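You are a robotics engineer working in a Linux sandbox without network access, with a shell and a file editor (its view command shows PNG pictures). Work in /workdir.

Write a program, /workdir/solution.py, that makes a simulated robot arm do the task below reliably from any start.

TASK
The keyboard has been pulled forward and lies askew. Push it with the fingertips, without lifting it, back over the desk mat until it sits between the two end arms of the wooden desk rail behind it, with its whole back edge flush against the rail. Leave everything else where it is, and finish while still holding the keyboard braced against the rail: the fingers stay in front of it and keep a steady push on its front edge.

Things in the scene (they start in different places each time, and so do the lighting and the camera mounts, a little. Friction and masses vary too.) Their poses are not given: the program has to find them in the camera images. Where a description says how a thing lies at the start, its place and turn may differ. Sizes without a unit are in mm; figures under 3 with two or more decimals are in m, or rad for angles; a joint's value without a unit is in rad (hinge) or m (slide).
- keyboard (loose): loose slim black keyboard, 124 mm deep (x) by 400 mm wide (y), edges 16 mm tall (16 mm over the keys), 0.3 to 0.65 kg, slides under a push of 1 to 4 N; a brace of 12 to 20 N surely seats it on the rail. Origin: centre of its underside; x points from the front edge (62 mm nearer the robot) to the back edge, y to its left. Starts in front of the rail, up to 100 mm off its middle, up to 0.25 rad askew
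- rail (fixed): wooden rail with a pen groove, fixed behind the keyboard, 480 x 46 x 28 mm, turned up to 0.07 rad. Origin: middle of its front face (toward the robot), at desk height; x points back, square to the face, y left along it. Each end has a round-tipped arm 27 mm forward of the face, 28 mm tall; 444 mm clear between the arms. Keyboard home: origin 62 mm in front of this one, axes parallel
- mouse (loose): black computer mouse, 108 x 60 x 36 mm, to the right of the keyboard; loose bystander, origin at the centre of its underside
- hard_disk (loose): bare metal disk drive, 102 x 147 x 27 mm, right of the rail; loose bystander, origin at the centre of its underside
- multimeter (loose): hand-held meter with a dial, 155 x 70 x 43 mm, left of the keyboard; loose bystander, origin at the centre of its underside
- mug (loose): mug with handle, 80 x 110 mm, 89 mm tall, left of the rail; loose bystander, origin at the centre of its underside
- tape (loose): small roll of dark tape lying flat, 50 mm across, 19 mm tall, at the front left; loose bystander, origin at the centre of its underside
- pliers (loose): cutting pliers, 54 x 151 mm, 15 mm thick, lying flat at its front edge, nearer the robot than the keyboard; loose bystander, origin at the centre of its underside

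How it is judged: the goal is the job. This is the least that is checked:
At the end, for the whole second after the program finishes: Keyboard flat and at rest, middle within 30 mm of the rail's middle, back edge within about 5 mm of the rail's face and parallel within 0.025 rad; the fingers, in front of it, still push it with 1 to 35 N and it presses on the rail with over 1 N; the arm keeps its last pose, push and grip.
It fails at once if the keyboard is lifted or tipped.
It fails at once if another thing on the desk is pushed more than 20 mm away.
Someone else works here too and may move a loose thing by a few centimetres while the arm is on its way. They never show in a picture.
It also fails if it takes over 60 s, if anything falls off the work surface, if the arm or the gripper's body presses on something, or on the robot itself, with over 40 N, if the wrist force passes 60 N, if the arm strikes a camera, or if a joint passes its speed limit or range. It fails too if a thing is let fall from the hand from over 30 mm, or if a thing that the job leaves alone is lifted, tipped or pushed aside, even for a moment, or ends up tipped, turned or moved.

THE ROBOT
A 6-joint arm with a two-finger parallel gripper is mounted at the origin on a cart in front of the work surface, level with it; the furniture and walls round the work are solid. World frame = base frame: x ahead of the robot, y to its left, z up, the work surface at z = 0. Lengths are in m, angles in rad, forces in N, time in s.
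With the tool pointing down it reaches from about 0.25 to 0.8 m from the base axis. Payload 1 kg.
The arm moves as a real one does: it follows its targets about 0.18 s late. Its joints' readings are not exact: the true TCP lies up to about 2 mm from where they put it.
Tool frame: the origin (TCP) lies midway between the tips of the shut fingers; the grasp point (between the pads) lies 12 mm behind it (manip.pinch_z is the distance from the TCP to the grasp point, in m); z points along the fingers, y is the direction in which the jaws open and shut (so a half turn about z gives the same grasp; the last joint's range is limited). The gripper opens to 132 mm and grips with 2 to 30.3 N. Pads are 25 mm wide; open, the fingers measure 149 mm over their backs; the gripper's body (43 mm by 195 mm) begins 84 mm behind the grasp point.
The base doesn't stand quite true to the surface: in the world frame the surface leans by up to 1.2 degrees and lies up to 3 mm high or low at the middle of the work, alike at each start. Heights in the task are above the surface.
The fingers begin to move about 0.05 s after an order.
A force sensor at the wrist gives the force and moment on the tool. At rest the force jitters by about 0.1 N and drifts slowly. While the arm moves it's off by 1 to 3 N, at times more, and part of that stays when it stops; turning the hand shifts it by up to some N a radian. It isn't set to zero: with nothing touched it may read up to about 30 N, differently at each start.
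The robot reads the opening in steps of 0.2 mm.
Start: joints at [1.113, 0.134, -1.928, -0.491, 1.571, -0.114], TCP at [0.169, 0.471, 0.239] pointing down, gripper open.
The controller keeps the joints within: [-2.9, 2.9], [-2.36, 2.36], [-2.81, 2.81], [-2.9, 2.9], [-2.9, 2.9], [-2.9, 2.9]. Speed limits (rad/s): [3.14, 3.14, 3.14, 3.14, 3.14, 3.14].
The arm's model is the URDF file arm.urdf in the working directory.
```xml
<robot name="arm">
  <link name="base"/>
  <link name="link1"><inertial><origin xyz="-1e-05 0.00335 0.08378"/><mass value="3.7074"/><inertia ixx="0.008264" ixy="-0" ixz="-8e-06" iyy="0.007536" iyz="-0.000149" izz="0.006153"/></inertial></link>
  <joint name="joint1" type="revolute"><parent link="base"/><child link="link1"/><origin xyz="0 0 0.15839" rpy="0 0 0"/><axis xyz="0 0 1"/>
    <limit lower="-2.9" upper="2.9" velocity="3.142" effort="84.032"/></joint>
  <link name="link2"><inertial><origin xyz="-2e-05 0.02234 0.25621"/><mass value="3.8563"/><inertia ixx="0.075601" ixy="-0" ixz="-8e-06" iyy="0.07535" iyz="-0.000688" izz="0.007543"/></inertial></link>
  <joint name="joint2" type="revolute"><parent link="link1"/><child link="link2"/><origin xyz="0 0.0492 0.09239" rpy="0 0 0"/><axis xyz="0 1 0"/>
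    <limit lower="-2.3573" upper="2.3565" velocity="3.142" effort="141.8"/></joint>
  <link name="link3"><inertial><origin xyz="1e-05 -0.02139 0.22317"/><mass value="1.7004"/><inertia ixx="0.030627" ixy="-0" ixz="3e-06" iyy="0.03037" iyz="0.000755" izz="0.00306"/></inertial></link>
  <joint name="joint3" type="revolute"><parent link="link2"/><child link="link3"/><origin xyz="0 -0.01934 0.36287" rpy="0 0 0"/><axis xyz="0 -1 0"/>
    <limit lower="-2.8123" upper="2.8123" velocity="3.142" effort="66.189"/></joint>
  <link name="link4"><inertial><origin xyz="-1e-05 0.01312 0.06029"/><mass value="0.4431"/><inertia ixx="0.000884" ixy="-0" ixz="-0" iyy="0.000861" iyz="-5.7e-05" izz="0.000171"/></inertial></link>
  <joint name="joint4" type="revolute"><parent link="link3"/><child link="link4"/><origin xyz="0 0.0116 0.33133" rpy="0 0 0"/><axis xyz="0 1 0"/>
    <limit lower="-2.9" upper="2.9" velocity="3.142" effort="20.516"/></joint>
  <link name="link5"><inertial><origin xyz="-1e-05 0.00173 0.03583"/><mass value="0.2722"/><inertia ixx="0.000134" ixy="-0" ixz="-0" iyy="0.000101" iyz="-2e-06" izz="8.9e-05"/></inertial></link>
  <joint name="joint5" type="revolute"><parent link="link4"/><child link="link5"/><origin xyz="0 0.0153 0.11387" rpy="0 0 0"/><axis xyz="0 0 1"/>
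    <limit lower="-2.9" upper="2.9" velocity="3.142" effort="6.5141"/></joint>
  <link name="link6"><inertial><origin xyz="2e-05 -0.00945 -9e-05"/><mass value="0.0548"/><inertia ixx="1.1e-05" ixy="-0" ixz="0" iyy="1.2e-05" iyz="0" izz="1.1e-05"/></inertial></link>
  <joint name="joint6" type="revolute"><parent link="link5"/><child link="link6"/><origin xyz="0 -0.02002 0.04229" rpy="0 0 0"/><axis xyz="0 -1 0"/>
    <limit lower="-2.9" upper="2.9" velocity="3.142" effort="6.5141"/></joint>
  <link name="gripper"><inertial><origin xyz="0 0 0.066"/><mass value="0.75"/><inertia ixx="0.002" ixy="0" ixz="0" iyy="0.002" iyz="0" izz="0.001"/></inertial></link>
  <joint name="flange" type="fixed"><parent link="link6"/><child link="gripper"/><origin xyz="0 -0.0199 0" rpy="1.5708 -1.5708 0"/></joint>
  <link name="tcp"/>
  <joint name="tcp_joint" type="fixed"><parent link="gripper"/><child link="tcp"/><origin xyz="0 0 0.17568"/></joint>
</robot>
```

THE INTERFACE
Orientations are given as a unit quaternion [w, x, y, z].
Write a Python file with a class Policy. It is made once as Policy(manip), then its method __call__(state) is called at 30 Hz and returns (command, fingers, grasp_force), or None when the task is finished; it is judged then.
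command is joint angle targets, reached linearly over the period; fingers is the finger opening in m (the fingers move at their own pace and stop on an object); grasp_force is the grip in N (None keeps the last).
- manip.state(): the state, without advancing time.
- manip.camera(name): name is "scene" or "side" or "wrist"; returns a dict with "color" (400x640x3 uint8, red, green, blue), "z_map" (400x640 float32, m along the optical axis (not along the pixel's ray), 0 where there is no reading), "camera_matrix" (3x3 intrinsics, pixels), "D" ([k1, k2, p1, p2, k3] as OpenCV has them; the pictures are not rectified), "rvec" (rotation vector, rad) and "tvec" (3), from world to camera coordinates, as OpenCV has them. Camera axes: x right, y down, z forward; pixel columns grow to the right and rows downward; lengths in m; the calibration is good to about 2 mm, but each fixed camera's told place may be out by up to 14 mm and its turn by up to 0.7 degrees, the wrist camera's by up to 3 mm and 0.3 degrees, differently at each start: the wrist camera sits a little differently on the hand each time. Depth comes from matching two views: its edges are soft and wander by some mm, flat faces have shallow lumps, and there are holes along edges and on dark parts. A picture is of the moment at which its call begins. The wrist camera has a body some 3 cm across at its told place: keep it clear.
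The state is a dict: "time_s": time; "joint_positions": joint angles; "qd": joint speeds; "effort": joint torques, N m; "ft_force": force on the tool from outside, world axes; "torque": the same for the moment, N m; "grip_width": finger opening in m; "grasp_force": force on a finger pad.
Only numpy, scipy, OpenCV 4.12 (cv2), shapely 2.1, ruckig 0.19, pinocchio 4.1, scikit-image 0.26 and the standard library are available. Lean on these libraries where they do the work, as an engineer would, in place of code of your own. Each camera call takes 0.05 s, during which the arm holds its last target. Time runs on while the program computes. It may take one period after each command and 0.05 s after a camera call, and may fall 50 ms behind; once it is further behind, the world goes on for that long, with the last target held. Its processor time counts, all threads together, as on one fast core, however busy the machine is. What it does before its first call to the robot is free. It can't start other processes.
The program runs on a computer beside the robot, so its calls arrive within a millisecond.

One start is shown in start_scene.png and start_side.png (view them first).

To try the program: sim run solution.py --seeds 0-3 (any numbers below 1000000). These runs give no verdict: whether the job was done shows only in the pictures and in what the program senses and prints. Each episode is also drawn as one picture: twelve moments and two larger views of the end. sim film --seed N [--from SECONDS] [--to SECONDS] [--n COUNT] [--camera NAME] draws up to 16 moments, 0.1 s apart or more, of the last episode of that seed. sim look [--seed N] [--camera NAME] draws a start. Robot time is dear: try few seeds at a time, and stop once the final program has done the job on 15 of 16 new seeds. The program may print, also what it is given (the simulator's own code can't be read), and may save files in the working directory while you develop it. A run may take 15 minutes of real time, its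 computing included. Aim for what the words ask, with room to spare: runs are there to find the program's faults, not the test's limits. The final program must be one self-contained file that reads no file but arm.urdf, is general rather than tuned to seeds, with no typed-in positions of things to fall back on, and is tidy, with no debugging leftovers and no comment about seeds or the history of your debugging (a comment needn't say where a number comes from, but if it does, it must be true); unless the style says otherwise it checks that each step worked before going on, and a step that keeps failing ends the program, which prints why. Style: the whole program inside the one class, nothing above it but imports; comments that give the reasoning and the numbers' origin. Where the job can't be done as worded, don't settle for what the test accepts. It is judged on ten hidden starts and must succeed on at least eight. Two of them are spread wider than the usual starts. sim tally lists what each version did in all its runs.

View /workdir/start_scene.png

View /workdir/start_side.png

```bash
cd /workdir; ls -la; sim --help; cat arm.urdf | head -50; nproc
```

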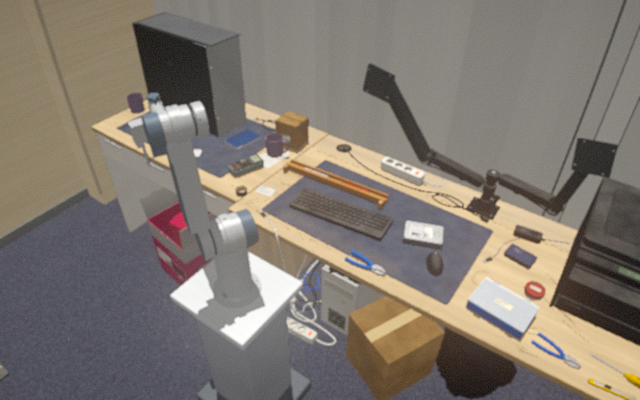

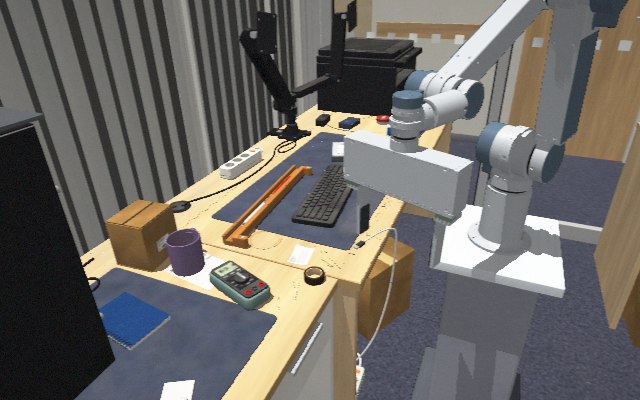

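```text
total 868
drwxr-xr-x  3 agent agent   4096 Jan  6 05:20 .
drwxr-xr-x 23 root  root    4096 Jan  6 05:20 ..
-rw-r--r--  1 agent agent   3039 Jan  1  1970 arm.urdf
drwxr-xr-x  2 agent agent   4096 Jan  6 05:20 pics
-rw-r--r--  1 agent agent 430843 Jan  1  1970 start_scene.png
-rw-r--r--  1 agent agent 435165 Jan  1  1970 start_side.png
usage: sim [-h] {run,look,film,tally} ...

positional arguments:
  {run,look,film,tally}

options:
  -h, --help            show this help message and exit
<robot name="arm">
  <link name="base"/>
  <link name="link1"><inertial><origin xyz="-1e-05 0.00335 0.08378"/><mass value="3.7074"/><inertia ixx="0.008264" ixy="-0" ixz="-8e-06" iyy="0.007536" iyz="-0.000149" izz="0.006153"/></inertial></link>
  <joint name="joint1" type="revolute"><parent link="base"/><child link="link1"/><origin xyz="0 0 0.15839" rpy="0 0 0"/><axis xyz="0 0 1"/>
    <limit lower="-2.9" upper="2.9" velocity="3.142" effort="84.032"/></joint>
  <link name="link2"><inertial><origin xyz="-2e-05 0.02234 0.25621"/><mass value="3.8563"/><inertia ixx="0.075601" ixy="-0" ixz="-8e-06" iyy="0.07535" iyz="-0.000688" izz="0.007543"/></inertial></link>
  <joint name="joint2" type="revolute"><parent link="link1"/><child link="link2"/><origin xyz="0 0.0492 0.09239" rpy="0 0 0"/><axis xyz="0 1 0"/>
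    <limit lower="-2.3573" upper="2.3565" velocity="3.142" effort="141.8"/></joint>
  <link name="link3"><inertial><origin xyz="1e-05 -0.02139 0.22317"/><mass value="1.7004"/><inertia ixx="0.030627" ixy="-0" ixz="3e-06" iyy="0.03037" iyz="0.000755" izz="0.00306"/></inertial></link>
  <joint name="joint3" type="revolute"><parent link="link2"/><child link="link3"/><origin xyz="0 -0.01934 0.36287" rpy="0 0 0"/><axis xyz="0 -1 0"/>
    <limit lower="-2.8123" upper="2.8123" velocity="3.142" effort="66.189"/></joint>
  <link name="link4"><inertial><origin xyz="-1e-05 0.01312 0.06029"/><mass value="0.4431"/><inertia ixx="0.000884" ixy="-0" ixz="-0" iyy="0.000861" iyz="-5.7e-05" izz="0.000171"/></inertial></link>
  <joint name="joint4" type="revolute"><parent link="link3"/><child link="link4"/><origin xyz="0 0.0116 0.33133" rpy="0 0 0"/><axis xyz="0 1 0"/>
    <limit lower="-2.9" upper="2.9" velocity="3.142" effort="20.516"/></joint>
  <link name="link5"><inertial><origin xyz="-1e-05 0.00173 0.03583"/><mass value="0.2722"/><inertia ixx="0.000134" ixy="-0" ixz="-0" iyy="0.000101" iyz="-2e-06" izz="8.9e-05"/></inertial></link>
  <joint name="joint5" type="revolute"><parent link="link4"/><child link="link5"/><origin xyz="0 0.0153 0.11387" rpy="0 0 0"/><axis xyz="0 0 1"/>
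    <limit lower="-2.9" upper="2.9" velocity="3.142" effort="6.5141"/></joint>
  <link name="link6"><inertial><origin xyz="2e-05 -0.00945 -9e-05"/><mass value="0.0548"/><inertia ixx="1.1e-05" ixy="-0" ixz="0" iyy="1.2e-05" iyz="0" izz="1.1e-05"/></inertial></link>
  <joint name="joint6" type="revolute"><parent link="link5"/><child link="link6"/><origin xyz="0 -0.02002 0.04229" rpy="0 0 0"/><axis xyz="0 -1 0"/>
    <limit lower="-2.9" upper="2.9" velocity="3.142" effort="6.5141"/></joint>
  <link name="gripper"><inertial><origin xyz="0 0 0.066"/><mass value="0.75"/><inertia ixx="0.002" ixy="0" ixz="0" iyy="0.002" iyz="0" izz="0.001"/></inertial></link>
  <joint name="flange" type="fixed"><parent link="link6"/><child link="gripper"/><origin xyz="0 -0.0199 0" rpy="1.5708 -1.5708 0"/></joint>
  <link name="tcp"/>
  <joint name="tcp_joint" type="fixed"><parent link="gripper"/><child link="tcp"/><origin xyz="0 0 0.17568"/></joint>
</robot>4
```

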